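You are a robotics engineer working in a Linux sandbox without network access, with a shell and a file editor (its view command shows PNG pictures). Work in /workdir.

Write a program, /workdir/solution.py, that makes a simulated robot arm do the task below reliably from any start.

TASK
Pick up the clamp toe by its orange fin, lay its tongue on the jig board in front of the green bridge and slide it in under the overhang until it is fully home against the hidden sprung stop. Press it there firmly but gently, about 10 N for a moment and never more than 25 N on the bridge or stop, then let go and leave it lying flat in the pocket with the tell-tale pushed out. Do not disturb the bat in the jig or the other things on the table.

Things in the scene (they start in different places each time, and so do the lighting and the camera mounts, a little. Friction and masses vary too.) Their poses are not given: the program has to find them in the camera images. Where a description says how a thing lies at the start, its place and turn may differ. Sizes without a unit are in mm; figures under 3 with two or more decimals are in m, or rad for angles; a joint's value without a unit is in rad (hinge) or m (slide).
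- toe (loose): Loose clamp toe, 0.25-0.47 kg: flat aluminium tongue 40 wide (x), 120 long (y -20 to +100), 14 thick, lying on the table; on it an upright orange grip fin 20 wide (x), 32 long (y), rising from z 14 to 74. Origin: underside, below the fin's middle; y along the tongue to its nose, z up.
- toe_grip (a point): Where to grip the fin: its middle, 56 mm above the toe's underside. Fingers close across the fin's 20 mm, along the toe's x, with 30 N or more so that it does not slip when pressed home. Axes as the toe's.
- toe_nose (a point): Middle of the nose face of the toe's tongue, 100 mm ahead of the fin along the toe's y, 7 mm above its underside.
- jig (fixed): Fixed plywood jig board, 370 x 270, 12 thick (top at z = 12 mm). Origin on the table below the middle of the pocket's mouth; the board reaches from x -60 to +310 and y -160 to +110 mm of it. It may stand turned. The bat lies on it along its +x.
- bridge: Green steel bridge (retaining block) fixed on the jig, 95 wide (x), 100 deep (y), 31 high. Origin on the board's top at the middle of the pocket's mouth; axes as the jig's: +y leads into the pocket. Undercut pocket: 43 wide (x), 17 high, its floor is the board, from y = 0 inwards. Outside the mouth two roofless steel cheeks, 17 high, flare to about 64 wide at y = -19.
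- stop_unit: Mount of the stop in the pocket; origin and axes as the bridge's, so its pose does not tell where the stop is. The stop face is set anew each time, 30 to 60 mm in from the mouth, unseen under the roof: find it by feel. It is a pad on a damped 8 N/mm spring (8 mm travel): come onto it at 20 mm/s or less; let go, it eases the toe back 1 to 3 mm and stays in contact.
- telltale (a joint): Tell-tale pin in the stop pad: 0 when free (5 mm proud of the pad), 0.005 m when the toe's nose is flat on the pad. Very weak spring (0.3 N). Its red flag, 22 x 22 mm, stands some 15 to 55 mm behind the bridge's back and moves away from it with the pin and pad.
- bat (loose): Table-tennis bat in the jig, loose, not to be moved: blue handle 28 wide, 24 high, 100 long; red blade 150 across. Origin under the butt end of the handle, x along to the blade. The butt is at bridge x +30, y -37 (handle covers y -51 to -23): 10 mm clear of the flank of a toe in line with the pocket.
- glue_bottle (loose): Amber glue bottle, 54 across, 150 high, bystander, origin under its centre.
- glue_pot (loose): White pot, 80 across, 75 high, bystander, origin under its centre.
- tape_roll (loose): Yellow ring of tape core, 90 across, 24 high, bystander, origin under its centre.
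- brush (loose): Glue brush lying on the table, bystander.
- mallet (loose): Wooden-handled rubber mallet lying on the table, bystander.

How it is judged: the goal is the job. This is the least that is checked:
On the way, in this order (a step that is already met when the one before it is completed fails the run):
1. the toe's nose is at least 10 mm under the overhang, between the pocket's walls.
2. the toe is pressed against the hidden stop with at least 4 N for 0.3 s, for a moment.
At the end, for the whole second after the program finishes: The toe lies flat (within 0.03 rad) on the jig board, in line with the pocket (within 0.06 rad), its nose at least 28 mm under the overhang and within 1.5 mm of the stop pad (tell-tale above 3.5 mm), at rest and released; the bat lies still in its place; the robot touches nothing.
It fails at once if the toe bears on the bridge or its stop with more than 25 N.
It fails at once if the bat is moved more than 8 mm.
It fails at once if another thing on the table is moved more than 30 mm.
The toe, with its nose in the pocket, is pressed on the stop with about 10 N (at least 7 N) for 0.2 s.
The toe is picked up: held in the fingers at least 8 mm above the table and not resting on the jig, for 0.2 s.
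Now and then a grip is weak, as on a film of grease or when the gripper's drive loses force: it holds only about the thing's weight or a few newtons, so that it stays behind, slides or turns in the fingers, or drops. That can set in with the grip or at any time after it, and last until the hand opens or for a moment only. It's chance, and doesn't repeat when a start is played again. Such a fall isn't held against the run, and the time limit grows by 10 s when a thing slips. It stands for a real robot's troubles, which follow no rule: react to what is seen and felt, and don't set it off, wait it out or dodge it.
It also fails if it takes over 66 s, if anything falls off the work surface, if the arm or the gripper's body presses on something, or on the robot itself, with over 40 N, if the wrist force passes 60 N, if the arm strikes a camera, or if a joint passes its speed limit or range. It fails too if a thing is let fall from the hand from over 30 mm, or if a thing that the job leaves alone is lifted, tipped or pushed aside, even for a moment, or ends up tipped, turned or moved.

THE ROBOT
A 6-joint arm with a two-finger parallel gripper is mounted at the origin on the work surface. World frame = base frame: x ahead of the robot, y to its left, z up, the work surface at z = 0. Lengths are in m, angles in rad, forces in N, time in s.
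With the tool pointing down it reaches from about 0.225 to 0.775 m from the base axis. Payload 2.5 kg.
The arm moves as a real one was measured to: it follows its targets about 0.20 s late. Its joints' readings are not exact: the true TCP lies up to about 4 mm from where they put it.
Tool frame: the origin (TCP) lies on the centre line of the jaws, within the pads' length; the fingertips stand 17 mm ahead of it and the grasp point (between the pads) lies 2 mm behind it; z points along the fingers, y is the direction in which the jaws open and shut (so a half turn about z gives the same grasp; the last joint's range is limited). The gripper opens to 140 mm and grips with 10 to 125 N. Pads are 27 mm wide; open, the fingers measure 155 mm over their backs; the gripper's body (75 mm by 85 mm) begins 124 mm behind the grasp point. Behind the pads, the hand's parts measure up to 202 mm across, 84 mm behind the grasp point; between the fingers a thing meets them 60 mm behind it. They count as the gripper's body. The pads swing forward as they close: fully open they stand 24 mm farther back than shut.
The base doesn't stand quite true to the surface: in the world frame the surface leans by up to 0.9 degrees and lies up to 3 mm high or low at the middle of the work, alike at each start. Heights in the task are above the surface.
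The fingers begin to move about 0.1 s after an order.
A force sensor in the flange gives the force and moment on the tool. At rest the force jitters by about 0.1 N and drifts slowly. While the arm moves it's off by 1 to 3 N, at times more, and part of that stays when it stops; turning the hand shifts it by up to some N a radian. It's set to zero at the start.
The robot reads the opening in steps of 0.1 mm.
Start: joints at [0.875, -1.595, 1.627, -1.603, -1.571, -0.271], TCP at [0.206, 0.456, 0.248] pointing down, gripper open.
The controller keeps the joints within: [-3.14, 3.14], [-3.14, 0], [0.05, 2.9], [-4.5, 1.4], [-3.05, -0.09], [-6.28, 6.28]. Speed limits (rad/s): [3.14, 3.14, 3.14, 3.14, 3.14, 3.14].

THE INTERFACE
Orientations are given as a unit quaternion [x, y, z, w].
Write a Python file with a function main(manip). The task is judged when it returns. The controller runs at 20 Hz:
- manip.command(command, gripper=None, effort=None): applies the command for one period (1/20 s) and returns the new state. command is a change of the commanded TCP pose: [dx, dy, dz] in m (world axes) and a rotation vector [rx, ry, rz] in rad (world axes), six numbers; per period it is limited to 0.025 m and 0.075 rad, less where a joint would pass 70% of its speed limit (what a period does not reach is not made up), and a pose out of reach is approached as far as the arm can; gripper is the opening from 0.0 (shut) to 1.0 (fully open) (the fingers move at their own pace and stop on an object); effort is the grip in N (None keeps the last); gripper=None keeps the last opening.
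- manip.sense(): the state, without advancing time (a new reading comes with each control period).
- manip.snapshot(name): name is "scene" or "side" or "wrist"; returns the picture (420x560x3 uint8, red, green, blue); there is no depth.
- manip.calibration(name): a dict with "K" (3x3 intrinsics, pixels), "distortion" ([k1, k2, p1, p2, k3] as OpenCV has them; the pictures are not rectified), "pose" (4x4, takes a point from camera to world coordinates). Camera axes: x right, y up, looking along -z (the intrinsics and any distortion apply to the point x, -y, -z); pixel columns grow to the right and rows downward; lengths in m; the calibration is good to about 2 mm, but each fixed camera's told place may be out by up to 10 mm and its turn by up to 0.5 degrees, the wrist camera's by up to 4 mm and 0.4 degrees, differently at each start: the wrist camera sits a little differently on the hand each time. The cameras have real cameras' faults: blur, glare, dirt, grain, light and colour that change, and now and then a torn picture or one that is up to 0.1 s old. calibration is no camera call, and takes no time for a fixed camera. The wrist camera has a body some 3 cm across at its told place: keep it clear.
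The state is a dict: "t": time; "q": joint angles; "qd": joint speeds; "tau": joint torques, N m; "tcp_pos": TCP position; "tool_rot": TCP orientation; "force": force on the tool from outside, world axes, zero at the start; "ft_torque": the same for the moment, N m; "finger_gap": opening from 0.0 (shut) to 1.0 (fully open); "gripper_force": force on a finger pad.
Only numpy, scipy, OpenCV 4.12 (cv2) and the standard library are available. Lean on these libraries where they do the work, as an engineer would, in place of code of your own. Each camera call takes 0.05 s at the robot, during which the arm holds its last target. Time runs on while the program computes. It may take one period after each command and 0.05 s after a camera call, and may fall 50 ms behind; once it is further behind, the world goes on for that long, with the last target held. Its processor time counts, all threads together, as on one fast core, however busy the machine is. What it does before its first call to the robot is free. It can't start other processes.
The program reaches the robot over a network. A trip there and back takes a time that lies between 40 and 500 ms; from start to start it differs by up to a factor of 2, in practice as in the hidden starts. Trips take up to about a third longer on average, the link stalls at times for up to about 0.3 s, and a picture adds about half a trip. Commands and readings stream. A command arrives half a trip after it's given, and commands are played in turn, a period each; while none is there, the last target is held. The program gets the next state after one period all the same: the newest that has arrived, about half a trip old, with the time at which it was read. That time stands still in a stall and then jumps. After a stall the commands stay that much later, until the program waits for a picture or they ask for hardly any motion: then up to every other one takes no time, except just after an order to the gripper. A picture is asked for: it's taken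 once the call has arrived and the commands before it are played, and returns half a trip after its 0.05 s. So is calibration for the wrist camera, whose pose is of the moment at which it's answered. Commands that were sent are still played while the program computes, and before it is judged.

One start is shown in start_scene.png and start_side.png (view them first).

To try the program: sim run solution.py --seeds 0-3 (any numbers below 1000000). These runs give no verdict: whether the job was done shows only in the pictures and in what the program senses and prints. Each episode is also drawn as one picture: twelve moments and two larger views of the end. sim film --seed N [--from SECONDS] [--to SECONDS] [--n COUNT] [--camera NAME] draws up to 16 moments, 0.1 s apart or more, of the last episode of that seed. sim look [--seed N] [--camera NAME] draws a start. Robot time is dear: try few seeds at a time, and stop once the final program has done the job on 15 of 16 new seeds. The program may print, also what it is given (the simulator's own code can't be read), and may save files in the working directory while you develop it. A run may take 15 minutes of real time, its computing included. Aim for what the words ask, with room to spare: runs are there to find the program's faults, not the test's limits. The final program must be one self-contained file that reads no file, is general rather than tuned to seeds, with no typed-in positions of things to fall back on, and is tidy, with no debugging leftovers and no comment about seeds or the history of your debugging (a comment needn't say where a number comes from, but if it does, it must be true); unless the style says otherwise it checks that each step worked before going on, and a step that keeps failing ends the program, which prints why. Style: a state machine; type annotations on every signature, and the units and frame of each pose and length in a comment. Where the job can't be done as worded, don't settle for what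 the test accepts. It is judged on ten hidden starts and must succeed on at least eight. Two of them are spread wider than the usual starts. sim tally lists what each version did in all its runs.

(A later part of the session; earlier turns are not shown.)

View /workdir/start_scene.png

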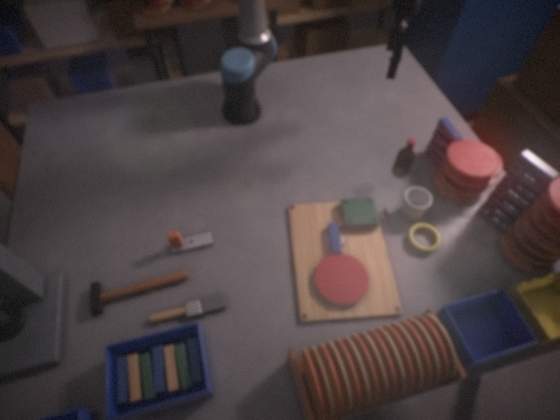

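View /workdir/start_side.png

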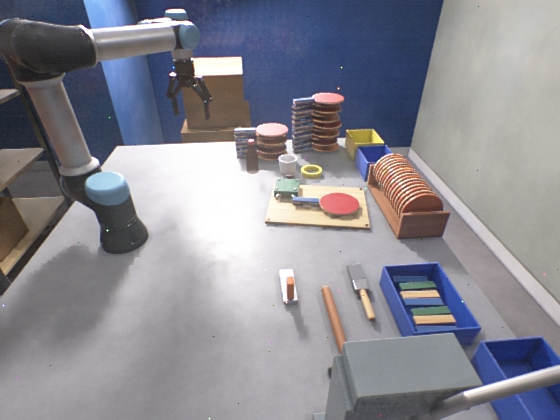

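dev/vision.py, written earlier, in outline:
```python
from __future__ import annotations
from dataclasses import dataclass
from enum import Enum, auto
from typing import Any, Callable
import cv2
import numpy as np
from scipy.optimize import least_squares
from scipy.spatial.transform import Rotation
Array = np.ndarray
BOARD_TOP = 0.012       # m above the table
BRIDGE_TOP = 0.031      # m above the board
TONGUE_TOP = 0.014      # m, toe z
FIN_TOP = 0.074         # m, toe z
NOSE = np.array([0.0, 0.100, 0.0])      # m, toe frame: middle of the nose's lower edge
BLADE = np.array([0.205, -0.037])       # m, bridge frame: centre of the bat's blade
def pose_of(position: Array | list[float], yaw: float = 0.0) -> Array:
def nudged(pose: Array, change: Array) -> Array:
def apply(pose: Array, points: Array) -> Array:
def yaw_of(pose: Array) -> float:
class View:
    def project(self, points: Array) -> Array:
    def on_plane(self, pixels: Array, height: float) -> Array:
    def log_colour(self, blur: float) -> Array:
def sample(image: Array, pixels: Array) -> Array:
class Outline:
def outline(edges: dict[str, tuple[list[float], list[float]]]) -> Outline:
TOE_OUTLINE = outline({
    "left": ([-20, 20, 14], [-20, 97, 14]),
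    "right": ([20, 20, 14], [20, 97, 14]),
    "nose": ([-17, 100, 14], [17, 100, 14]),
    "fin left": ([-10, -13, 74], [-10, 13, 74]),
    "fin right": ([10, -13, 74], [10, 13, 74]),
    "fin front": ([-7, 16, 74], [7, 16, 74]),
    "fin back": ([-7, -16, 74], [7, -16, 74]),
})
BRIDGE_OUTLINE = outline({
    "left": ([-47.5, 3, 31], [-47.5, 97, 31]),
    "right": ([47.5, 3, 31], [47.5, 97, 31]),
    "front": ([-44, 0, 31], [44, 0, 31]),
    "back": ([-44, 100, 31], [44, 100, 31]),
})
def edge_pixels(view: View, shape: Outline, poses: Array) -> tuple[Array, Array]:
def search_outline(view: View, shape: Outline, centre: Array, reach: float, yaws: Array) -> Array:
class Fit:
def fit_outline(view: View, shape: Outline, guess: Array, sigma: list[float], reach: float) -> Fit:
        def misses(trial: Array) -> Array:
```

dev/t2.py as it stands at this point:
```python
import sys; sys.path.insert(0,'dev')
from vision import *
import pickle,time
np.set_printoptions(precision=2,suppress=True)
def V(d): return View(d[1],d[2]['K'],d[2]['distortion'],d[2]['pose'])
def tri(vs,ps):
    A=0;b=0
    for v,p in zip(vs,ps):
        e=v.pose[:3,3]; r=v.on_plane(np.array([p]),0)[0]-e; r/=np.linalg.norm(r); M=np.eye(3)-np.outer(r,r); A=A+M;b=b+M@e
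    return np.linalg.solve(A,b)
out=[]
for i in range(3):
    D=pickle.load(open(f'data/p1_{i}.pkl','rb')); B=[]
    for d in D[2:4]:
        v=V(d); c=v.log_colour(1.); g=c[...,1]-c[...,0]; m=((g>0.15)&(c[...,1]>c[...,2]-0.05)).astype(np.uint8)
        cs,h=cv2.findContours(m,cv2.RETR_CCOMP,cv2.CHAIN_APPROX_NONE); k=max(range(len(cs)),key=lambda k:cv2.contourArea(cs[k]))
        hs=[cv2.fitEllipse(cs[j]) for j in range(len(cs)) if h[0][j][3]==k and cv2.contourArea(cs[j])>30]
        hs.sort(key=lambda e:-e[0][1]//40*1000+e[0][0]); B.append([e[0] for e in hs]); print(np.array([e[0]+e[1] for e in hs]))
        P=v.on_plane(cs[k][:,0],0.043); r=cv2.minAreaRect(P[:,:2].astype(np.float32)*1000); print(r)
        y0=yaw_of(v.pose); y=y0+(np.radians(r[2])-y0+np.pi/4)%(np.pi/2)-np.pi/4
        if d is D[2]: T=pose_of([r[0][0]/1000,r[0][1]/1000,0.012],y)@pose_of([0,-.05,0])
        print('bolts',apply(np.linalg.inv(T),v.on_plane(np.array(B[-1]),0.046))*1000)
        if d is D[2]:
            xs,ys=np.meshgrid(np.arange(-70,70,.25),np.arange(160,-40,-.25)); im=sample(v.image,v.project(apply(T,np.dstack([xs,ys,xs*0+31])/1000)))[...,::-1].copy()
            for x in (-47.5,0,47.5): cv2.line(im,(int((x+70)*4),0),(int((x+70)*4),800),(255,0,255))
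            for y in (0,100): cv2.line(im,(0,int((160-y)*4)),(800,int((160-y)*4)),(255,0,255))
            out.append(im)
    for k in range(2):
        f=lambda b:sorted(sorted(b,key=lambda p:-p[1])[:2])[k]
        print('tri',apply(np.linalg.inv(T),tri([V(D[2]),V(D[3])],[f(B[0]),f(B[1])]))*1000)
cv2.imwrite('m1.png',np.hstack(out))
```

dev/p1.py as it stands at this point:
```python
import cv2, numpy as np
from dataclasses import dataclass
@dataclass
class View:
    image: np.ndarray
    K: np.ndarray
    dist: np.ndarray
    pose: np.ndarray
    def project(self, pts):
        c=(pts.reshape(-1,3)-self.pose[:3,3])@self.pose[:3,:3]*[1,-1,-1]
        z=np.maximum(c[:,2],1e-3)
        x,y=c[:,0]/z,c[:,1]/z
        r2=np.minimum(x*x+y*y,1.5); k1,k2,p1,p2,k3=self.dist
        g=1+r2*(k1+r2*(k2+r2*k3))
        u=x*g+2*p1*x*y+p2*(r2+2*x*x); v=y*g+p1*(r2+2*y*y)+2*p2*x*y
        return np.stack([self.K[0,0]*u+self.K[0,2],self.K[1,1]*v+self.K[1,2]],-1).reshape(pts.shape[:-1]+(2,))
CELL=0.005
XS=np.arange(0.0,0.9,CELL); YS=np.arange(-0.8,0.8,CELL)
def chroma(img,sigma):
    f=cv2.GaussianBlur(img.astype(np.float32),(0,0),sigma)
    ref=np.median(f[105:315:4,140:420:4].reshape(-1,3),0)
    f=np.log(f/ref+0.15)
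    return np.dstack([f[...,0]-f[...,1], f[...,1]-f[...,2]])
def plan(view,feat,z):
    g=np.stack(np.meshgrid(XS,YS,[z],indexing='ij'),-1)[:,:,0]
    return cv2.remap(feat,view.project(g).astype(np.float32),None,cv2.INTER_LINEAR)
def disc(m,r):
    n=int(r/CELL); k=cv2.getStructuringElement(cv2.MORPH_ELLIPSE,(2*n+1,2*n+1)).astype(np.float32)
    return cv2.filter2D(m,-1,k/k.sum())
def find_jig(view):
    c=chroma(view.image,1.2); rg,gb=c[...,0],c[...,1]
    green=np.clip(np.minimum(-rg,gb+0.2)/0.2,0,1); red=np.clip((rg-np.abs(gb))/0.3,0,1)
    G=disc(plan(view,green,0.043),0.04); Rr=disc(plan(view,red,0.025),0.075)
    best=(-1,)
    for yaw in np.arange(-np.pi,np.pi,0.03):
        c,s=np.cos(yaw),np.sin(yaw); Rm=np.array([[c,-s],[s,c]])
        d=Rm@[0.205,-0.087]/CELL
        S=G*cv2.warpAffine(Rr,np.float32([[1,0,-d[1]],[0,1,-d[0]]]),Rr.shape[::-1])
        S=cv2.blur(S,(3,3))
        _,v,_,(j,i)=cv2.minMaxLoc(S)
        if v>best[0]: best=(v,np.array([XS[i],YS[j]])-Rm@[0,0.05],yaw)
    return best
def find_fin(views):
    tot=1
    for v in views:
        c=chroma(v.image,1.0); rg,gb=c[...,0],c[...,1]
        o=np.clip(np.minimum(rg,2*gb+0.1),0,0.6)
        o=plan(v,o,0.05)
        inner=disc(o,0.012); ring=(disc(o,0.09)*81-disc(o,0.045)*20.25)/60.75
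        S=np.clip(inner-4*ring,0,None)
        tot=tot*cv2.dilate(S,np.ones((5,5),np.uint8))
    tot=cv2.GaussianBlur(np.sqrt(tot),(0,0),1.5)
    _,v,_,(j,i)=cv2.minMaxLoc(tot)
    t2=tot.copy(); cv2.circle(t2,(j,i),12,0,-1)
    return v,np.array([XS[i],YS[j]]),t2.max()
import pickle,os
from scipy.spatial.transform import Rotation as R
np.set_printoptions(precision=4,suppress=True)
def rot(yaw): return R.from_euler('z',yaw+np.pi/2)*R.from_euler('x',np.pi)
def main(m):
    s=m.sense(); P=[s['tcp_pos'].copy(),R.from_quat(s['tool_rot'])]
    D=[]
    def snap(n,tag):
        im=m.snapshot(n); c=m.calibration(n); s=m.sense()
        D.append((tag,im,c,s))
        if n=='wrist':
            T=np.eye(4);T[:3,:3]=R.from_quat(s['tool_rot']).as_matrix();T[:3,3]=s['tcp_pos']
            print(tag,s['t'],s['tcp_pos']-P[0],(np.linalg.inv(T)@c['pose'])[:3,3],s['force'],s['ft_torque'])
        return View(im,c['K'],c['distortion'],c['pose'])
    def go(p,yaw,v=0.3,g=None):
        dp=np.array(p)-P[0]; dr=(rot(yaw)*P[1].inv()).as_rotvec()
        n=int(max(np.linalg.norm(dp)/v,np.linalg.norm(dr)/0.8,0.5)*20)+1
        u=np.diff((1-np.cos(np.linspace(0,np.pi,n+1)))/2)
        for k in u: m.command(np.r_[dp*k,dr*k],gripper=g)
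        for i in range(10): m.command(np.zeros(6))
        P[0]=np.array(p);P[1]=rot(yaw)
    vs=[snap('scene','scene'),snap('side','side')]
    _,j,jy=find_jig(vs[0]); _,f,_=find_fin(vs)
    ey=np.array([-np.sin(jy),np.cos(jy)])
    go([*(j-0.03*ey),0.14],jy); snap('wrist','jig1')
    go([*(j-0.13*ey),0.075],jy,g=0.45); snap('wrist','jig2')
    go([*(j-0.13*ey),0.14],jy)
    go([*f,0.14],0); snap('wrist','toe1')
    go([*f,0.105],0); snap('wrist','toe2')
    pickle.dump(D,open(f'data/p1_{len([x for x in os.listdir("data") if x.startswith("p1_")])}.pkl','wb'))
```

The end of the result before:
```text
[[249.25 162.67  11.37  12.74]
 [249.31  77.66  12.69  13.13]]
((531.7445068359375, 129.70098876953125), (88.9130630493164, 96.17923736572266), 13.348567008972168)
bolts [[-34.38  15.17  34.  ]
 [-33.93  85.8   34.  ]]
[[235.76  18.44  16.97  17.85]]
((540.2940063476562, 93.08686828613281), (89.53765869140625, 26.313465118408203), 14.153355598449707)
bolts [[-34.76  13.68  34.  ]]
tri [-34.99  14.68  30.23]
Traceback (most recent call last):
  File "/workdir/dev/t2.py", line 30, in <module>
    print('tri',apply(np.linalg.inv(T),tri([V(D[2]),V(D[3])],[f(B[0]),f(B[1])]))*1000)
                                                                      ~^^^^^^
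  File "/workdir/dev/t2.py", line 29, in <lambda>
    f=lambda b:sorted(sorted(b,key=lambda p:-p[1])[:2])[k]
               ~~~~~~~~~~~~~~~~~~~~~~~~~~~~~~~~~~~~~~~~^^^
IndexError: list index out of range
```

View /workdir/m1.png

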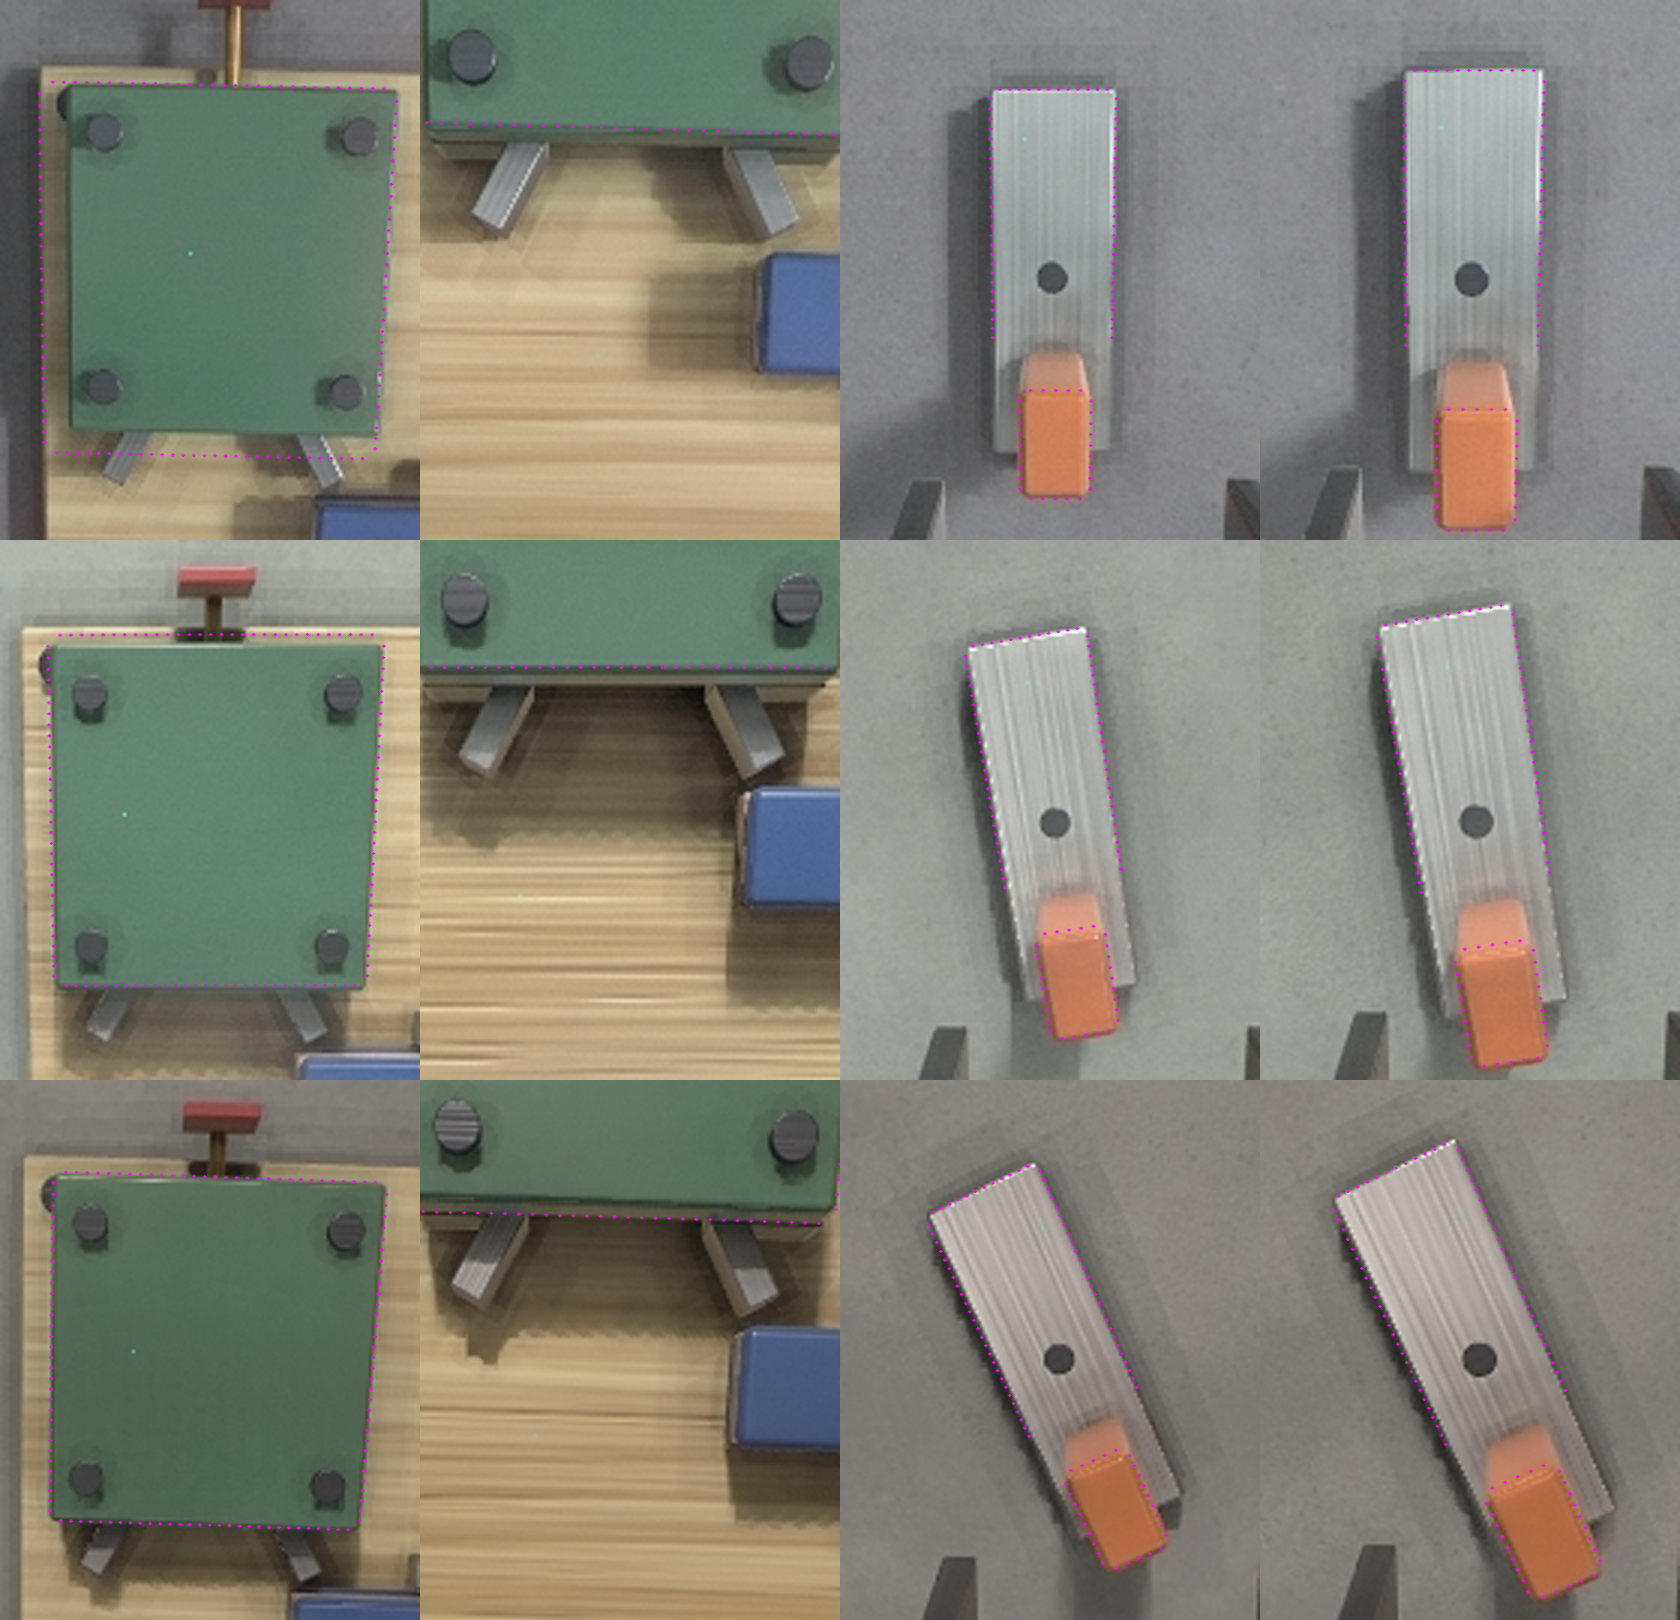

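```bash
cd /workdir; sed -i 's/m=((g>0.15)&(c\[...,1\]>c\[...,2\]-0.05)).astype(np.uint8)/m0=(g>0.15)\&(c[...,1]>c[...,2]-0.05); print(np.median(g[m0]),np.percentile(g[m0],[5,95])); m=((g>0.09)\&(c[...,1]>c[...,2]-0.05)).astype(np.uint8); cv2.imwrite(f"g{i}{d[0]}.png",np.clip(128+g*300,0,255))/' dev/t2.py; python3 dev/t2.py; python3 -c "
import cv2,numpy as np
a=cv2.imread('m1.png'); b=np.hstack([cv2.imread(f'g{i}jig1.png') for i in range(3)]); cv2.imwrite('m1.png',np.vstack([a,b]))"; rm g?jig*.png
```

View /workdir/m1.png

```text
0.24047814 [0.17 0.27]
[[249.04 162.91   8.13   9.56]
 [330.41 164.16  11.61  13.34]
 [249.24  77.6    9.3   10.12]
 [334.83  79.57  14.06  16.07]]
((532.1756591796875, 129.70542907714844), (91.07386779785156, 97.97299194335938), 13.590874671936035)
bolts [[-35.14  15.2   34.  ]
 [ 36.15  14.87  34.  ]
 [-34.25  86.09  34.  ]
 [ 36.72  85.29  34.  ]]
0.25164938 [0.17 0.26]
[[235.75  18.58  13.51  15.18]
 [348.43  20.83  16.41  17.92]]
((540.739501953125, 92.58256530761719), (91.30804443359375, 27.516769409179688), 14.155515670776367)
bolts [[-35.34  13.84  34.  ]
 [ 35.35  13.26  34.  ]]
tri [-35.62  14.76  30.54]
tri [36.43 14.37 29.7 ]
0.22254752 [0.18 0.23]
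[[267.02 161.69  10.17  11.5 ]
 [347.04 162.4   10.11  12.44]
 [266.5   77.82  11.2   13.65]
 [350.96  77.64  11.66  13.47]]
((492.55950927734375, 250.734375), (96.46469116210938, 91.4048843383789), 76.77738189697266)
bolts [[-34.66  15.85  34.  ]
 [ 35.39  15.19  34.  ]
 [-34.38  85.47  34.  ]
 [ 35.6   85.61  34.  ]]
0.18710777 [0.16 0.2 ]
[[259.35  19.54  15.61  19.03]
 [370.32  19.67  15.43  19.48]]
((482.7845458984375, 213.93502807617188), (25.72994041442871, 89.81793212890625), 76.70794677734375)
bolts [[-35.82  12.81  34.  ]
 [ 33.75  12.7   34.  ]]
tri [-35.65  14.89  26.13]
tri [36.04 14.45 27.11]
0.25019237 [0.19 0.26]
[[262.25 160.37   9.63  10.75]
 [343.04 163.17   9.8   10.53]
 [263.86  75.51  10.01  12.57]
 [349.06  78.09  11.35  12.41]]
((454.9294738769531, 207.46363830566406), (98.54107666015625, 91.53831481933594), 78.68668365478516)
bolts [[-35.19  15.3   34.  ]
 [ 35.58  14.68  34.  ]
 [-34.79  85.62  34.  ]
 [ 35.83  85.45  34.  ]]
0.20785865 [0.18 0.23]
[[251.97  14.95  16.05  18.3 ]
 [364.51  18.67  15.23  17.9 ]]
((445.93341064453125, 169.6223907470703), (25.683490753173828, 90.60588836669922), 80.13063049316406)
bolts [[-36.69  13.68  34.  ]
 [ 33.83  13.36  34.  ]]
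tri [-36.21  14.78  30.15]
tri [35.43 14.33 30.31]
[ WARN:0@0.266] global loadsave.cpp:1063 imwrite_ Unsupported depth image for selected encoder is fallbacked to CV_8U.
```

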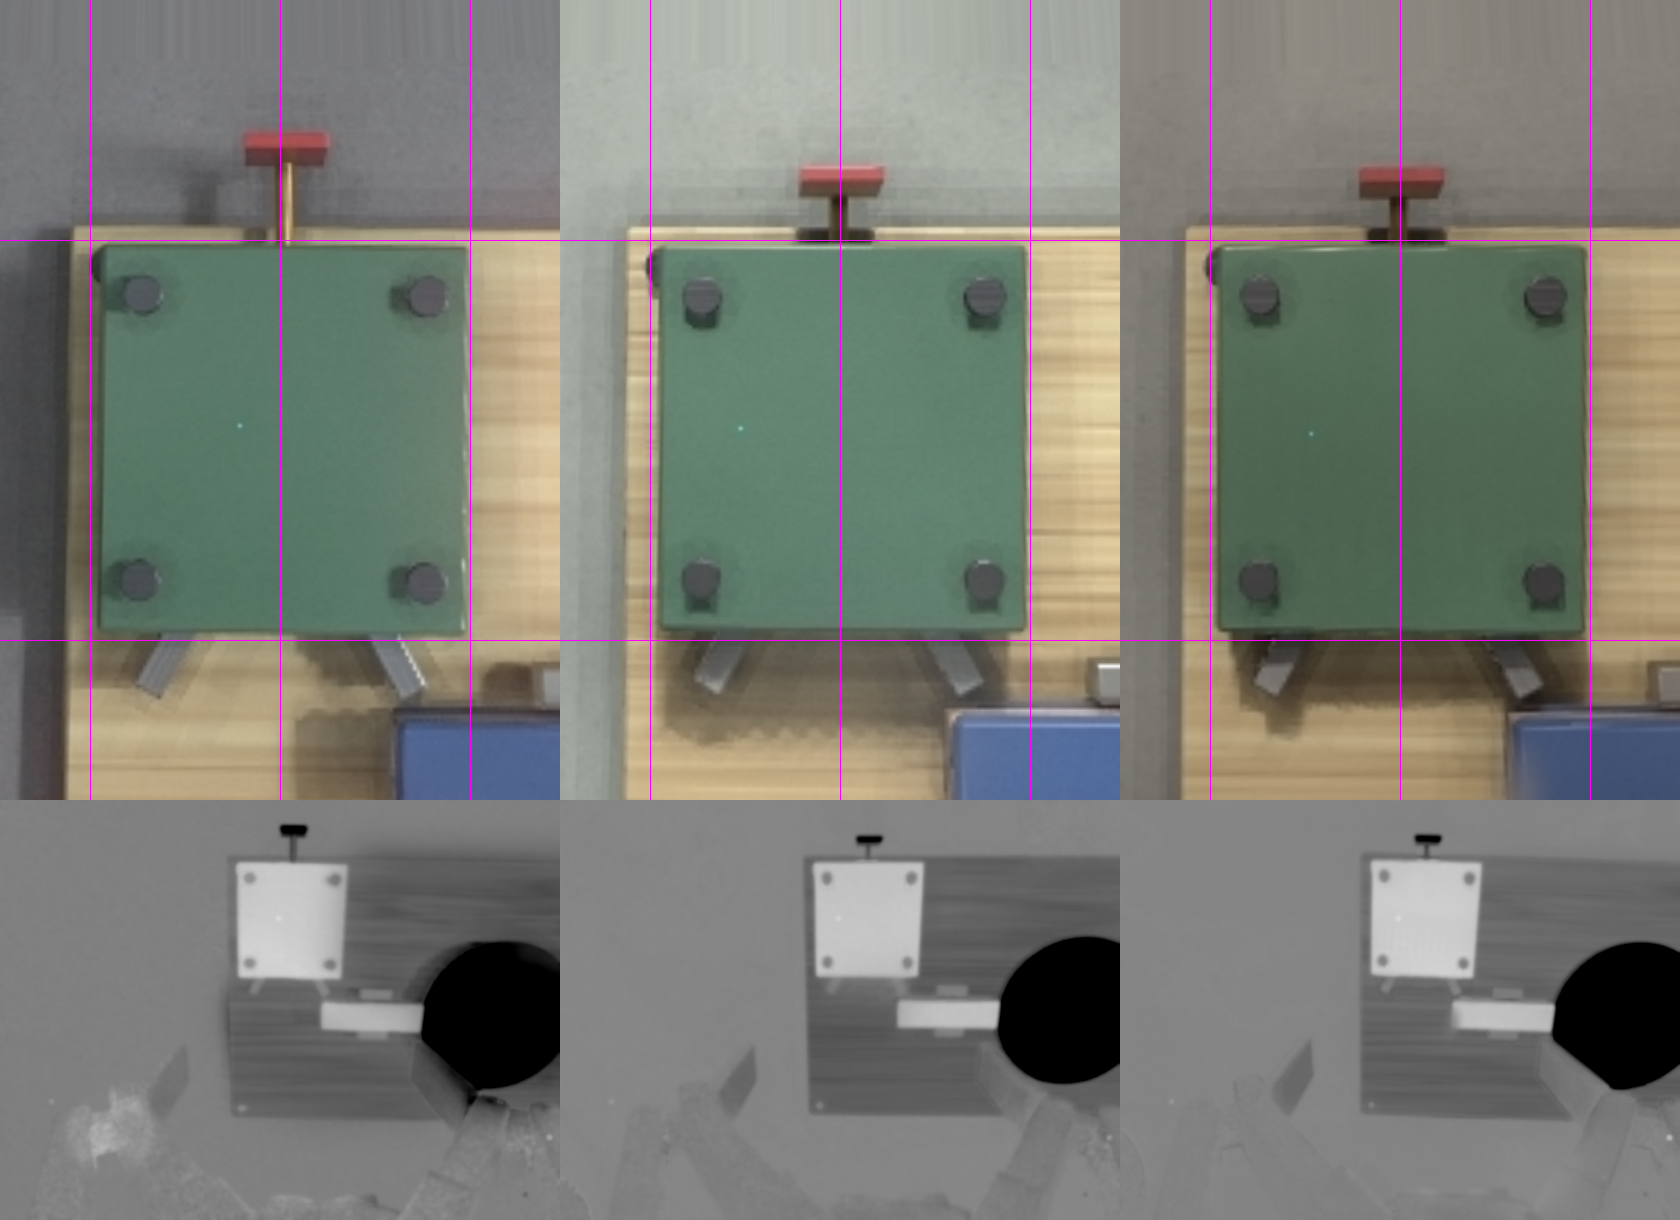

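```bash
cd /workdir; python3 - <<'E'
s=open('dev/p1.py').read()
i=s.index("    go([*(j-0.03*ey),0.14]")
s=s[:i]+'''
    ex=np.array([ey[1],-ey[0]])
    def touch(xy,z0,yaw,tag):
        go([*xy,z0+0.04],yaw,g=0); go([*xy,z0+0.012],yaw)
        f0=np.mean([m.command(np.zeros(6))['force'] for _ in range(5)],0); L=[]
        for i in range(300):
            s=m.command([0,0,-0.00012,0,0,0]); P[0][2]-=0.00012; L.append((P[0][2]-z0,s['tcp_pos'][2]-z0,(s['force']-f0)[2]/1000))
            if (s['force']-f0)[2]>5: break
        for i in range(10):
            s=m.command(np.zeros(6)); L.append((P[0][2]-z0,s['tcp_pos'][2]-z0,(s['force']-f0)[2]/1000))
        print(tag,np.round(xy,3)); print((np.array(L[-15:])*1000).round(2).T)
        go([*xy,0.14],yaw)
    for k,d in enumerate([-0.07,0.07]):
        go([*(j-0.03*ey+d*ex),0.14],jy); snap('wrist',f'jig{k}')
    touch(j-0.11*ey,0.029,jy,'board')
    touch(j-0.11*ey-0.13*ex,0.017,jy,'table')
    touch(f-[0.14,0],0.017,0,'table')
    touch(np.array([0.62,-0.08]),0.017,0,'table')
    for k,d in enumerate([-0.07,0.07]):
        go([*(f+[d,0]),0.14],0); snap('wrist',f'toe{k}')
    pickle.dump(D,open('data/p2.pkl','wb'))
'''
s=s.replace("suppress=True)","suppress=True,linewidth=200)")
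open('dev/p2.py','w').write(s)
E
sim run dev/p2.py --seeds 4
```

```text
seed 4: ran (55.98 s, 0.1 s of it while the program computed)
  peaks (forces smoothed over 0.04 s; joint_speed as a share of its limit): {'wrist_N': 36.37, 'joint_speed': 0.43}
  printed:
    jig0 2.5333 [-0.  0.  0.] [ 0.0837 -0.0144 -0.2066] [0.4462 0.0399 0.2935] [-0.0033  0.0033  0.0101]
    jig1 3.8833 [-0.0001  0.     -0.    ] [ 0.0837 -0.0144 -0.2066] [ 0.3635 -0.1649 -0.0763] [-0.0063 -0.024   0.0015]
    board [0.473 0.083]
    [[-5.52 -5.64 -5.76 -5.88 -6.   -6.   -6.   -6.   -6.   -6.   -6.   -6.   -6.   -6.   -6.  ]
     [-4.66 -4.78 -4.89 -4.97 -5.   -5.02 -5.06 -5.09 -5.11 -5.14 -5.15 -5.16 -5.16 -5.17 -5.17]
     [ 0.1   0.28  0.71  3.33  5.83  7.12 11.06 13.77 15.84 18.93 20.38 21.28 21.98 22.18 22.3 ]]
    table [0.346 0.109]
    [[-6.84 -6.96 -7.08 -7.2  -7.32 -7.32 -7.32 -7.32 -7.32 -7.32 -7.32 -7.32 -7.32 -7.32 -7.32]
     [-6.07 -6.2  -6.32 -6.4  -6.43 -6.47 -6.51 -6.53 -6.56 -6.58 -6.59 -6.59 -6.59 -6.6  -6.6 ]
     [-0.12 -0.    0.17  4.5   7.43 12.33 16.79 21.31 26.3  28.93 30.94 30.94 32.77 32.81 33.14]]
    table [ 0.29 -0.42]
    [[-4.8  -4.92 -5.04 -5.16 -5.28 -5.28 -5.28 -5.28 -5.28 -5.28 -5.28 -5.28 -5.28 -5.28 -5.28]
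     [-3.61 -3.7  -3.88 -3.92 -3.94 -3.98 -4.01 -4.02 -4.05 -4.07 -4.09 -4.11 -4.12 -4.13 -4.13]
     [-0.28 -0.17  0.42  3.48  5.15  8.63 11.73 14.51 17.2  19.12 22.39 25.01 27.02 28.13 28.81]]
    table [ 0.62 -0.08]
    [[-2.88 -3.   -3.12 -3.24 -3.36 -3.36 -3.36 -3.36 -3.36 -3.36 -3.36 -3.36 -3.36 -3.36 -3.36]
     [-2.12 -2.23 -2.27 -2.31 -2.33 -2.35 -2.38 -2.4  -2.42 -2.43 -2.44 -2.45 -2.45 -2.45 -2.45]
     [-0.02  0.84  2.83  4.42  5.73  7.31  8.91 10.55 12.12 12.98 13.7  14.05 14.39 14.76 14.78]]
    toe0 53.275 [0. 0. 0.] [ 0.0837 -0.0144 -0.2066] [ 1.7286 -0.6406  0.0271] [-0.0072 -0.0341  0.0083]
    toe1 54.6333 [-0.0001  0.     -0.    ] [ 0.0837 -0.0144 -0.2066] [ 1.0665 -1.3188 -0.1285] [-0.0258 -0.0208 -0.0018]
seed 4 drawn, picture: /workdir/pics/film_5_4.png
1 run
```

```bash
cd /workdir; cat > dev/t3.py <<'E'
import sys; sys.path.insert(0,'dev')
from vision import *
import pickle
D=pickle.load(open('data/p2.pkl','rb'))
def V(d): return View(d[1],d[2]['K'],d[2]['distortion'],d[2]['pose'])
a=[]
for d in D[2:]:
    v=V(d); print(d[3]['tcp_pos'],yaw_of(v.pose))
    y=yaw_of(v.pose); jig=d[0][0]=='j'
    c=(D[2][3]['tcp_pos']+D[3][3]['tcp_pos'])/2 if jig else (D[4][3]['tcp_pos']+D[5][3]['tcp_pos'])/2
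    T=pose_of([c[0],c[1],0],y)
    xs,ys=np.meshgrid(np.arange(-80,80,.2),np.arange(160,0,-.2) if jig else np.arange(130,-30,-.2))
    a.append(sample(v.image,v.project(apply(T,np.dstack([xs,ys,xs*0+(43-4.7 if jig else 14-2.2)])/1000)))[...,::-1])
cv2.imwrite('m1.png',np.vstack([np.hstack(a[:2]),np.hstack(a[2:])]))
E
python3 dev/t3.py
```

View /workdir/m1.png

```text
[0.42038157 0.17566131 0.14001025] -0.20177986951349103
[0.55751344 0.14761555 0.1399953 ] -0.2017450003013994
[ 0.36000868 -0.41997807  0.14000096] -0.00015391797982286805
[ 0.49993678 -0.41999906  0.1399935 ] -0.0001343819575385431
```

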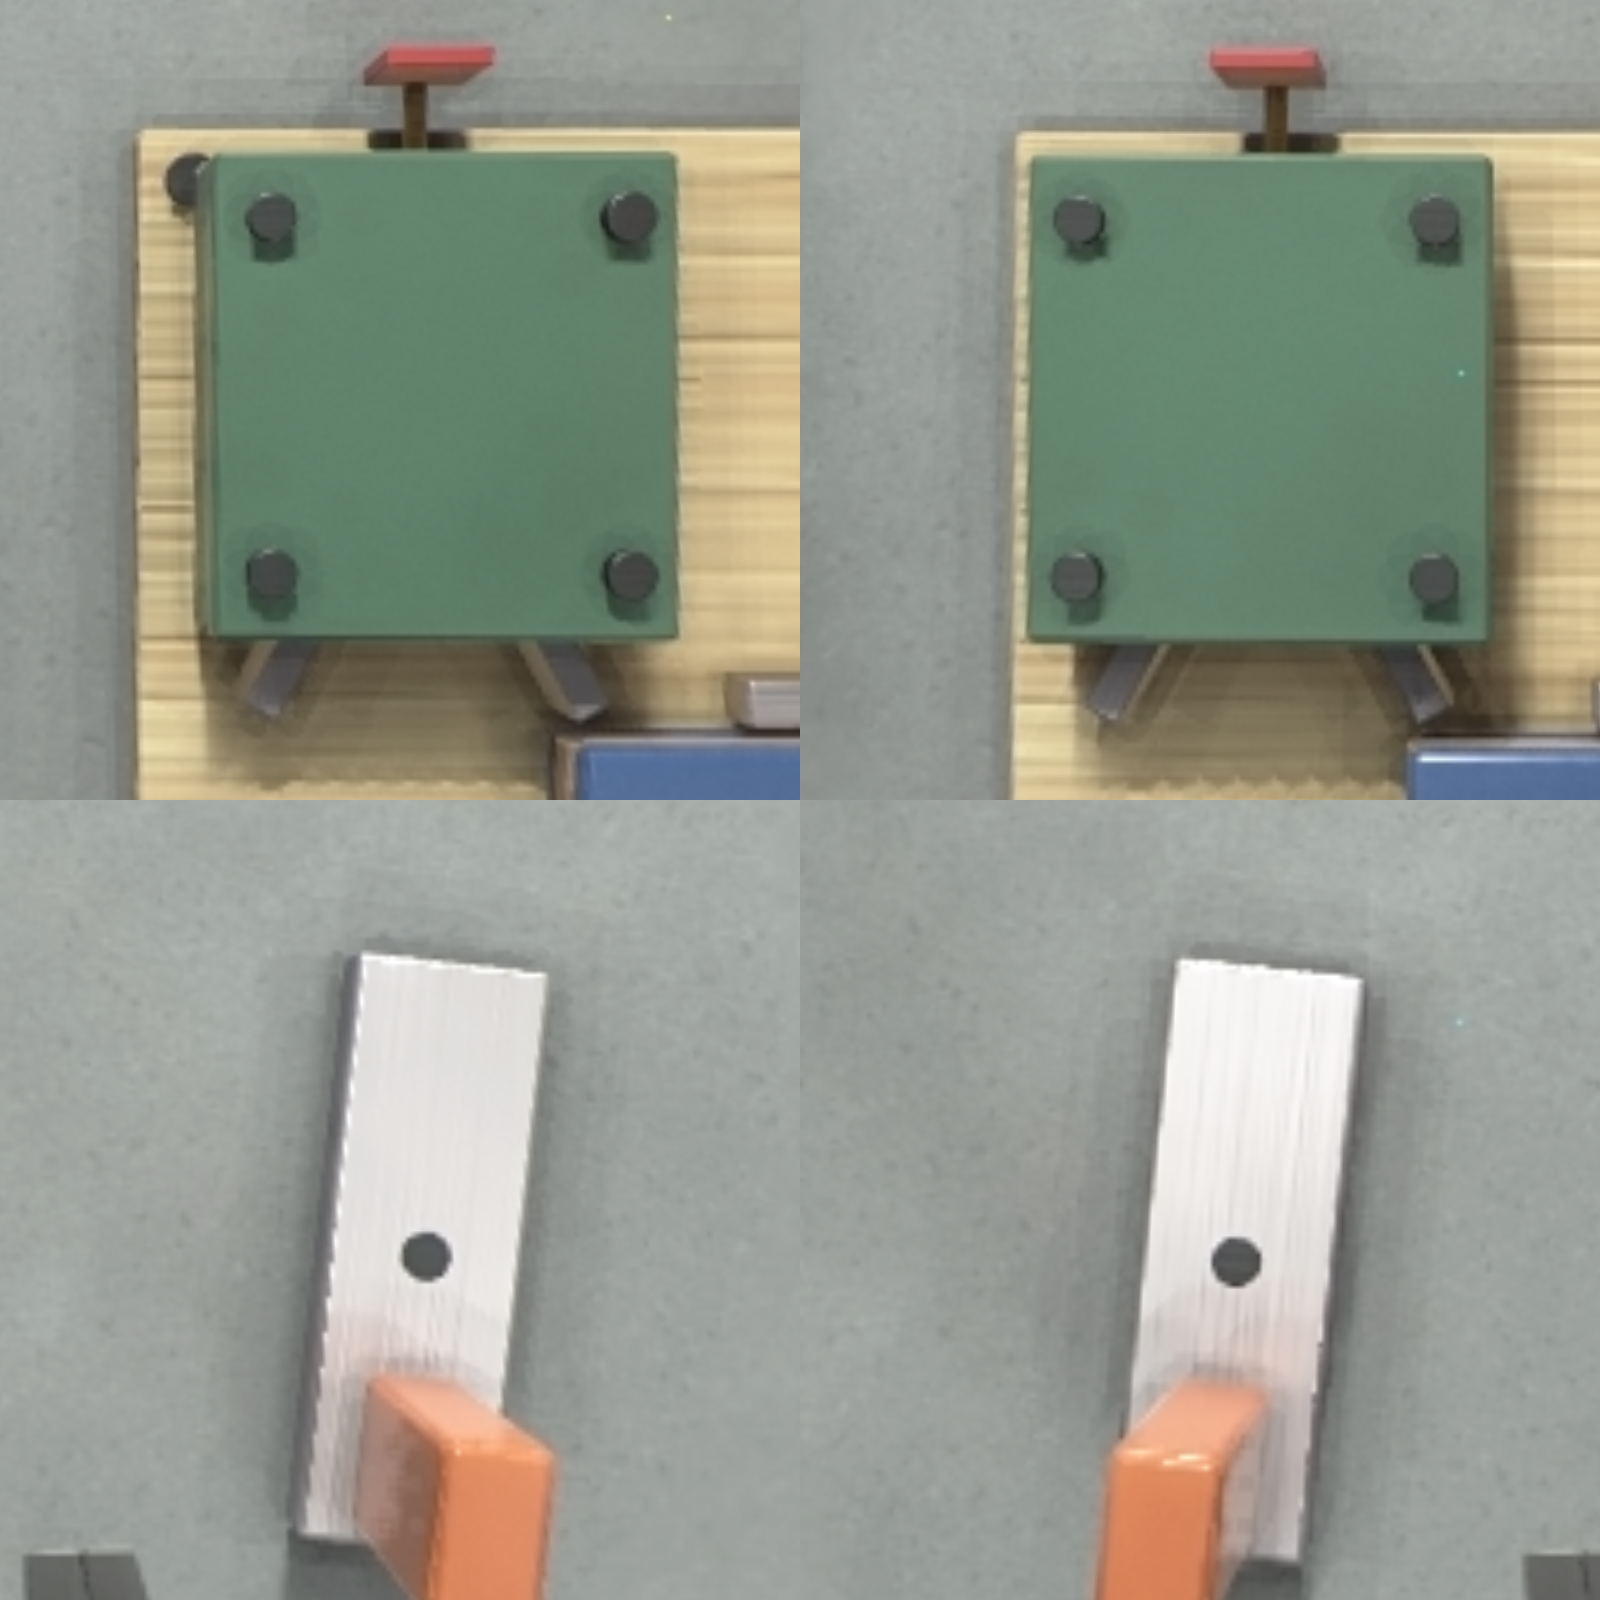

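```bash
cd /workdir; cat > dev/t4.py <<'E'
import sys; sys.path.insert(0,'dev')
from vision import *
import pickle
np.set_printoptions(precision=2,suppress=True)
PADS=outline({"left":([-70,-12,7],[-70,12,7]),"right":([70,-12,7],[70,12,7]),"lt":([-76,13.5,7],[-71.5,13.5,7]),"rt":([71.5,13.5,7],[76,13.5,7])})
M=np.array([[0,1,0,0],[1,0,0,0],[0,0,-1,0],[0,0,0,1.]])
def V(d): return View(d[1],d[2]['K'],d[2]['distortion'],d[2]['pose'])
out=[]
for fn,k in [('p1_0',2),('p1_1',2),('p1_2',2),('p2',2),('p2',3)]:
    d=pickle.load(open(f'data/{fn}.pkl','rb'))[k]; v=V(d); s=d[3]
    T=np.eye(4);T[:3,:3]=Rotation.from_quat(s['tool_rot']).as_matrix();T[:3,3]=s['tcp_pos']; H=T@M
    g=search_outline(v,PADS,H[:3,3],0.008,[yaw_of(H)])
    f=fit_outline(v,PADS,g,[.005,.005,.005,1e-4,1e-4,.003],5)
    print(s['finger_gap'],(np.linalg.inv(H)@f.pose)[:3,3]*1000,f.support)
    im=cv2.resize(np.ascontiguousarray(v.image[220:310,130:470,::-1]),None,fx=4,fy=4,interpolation=cv2.INTER_CUBIC)
    for P,c in((f.pose,(255,0,255)),(H,(0,255,0))):
      for p in v.project(apply(P,PADS.points)): cv2.circle(im,tuple(np.round(((p-[130,220]+.5)*4-.5)*16).astype(int)),24,c,-1,cv2.LINE_AA,4)
    out.append(im)
cv2.imwrite('m1.png',np.vstack(out[:4]))
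E
python3 dev/t4.py
```

View /workdir/m1.png

```text
1.0004285714285712 [-3.66 -1.94  2.88] {'left': 1.0, 'lt': 0.6666666666666666, 'right': 1.0, 'rt': 0.6666666666666666}
1.0004285714285712 [ 0.93 -3.96  0.16] {'left': 1.0, 'lt': 0.6666666666666666, 'right': 1.0, 'rt': 0.6666666666666666}
1.0004285714285712 [-0.33  0.64  2.34] {'left': 1.0, 'lt': 0.6666666666666666, 'right': 1.0, 'rt': 0.3333333333333333}
1.0004285714285712 [-0.67  0.04 -1.68] {'left': 1.0, 'lt': 0.6666666666666666, 'right': 1.0, 'rt': 0.6666666666666666}
1.0004285714285712 [-0.55  0.15 -1.26] {'left': 1.0, 'lt': 0.6666666666666666, 'right': 1.0, 'rt': 0.6666666666666666}
```

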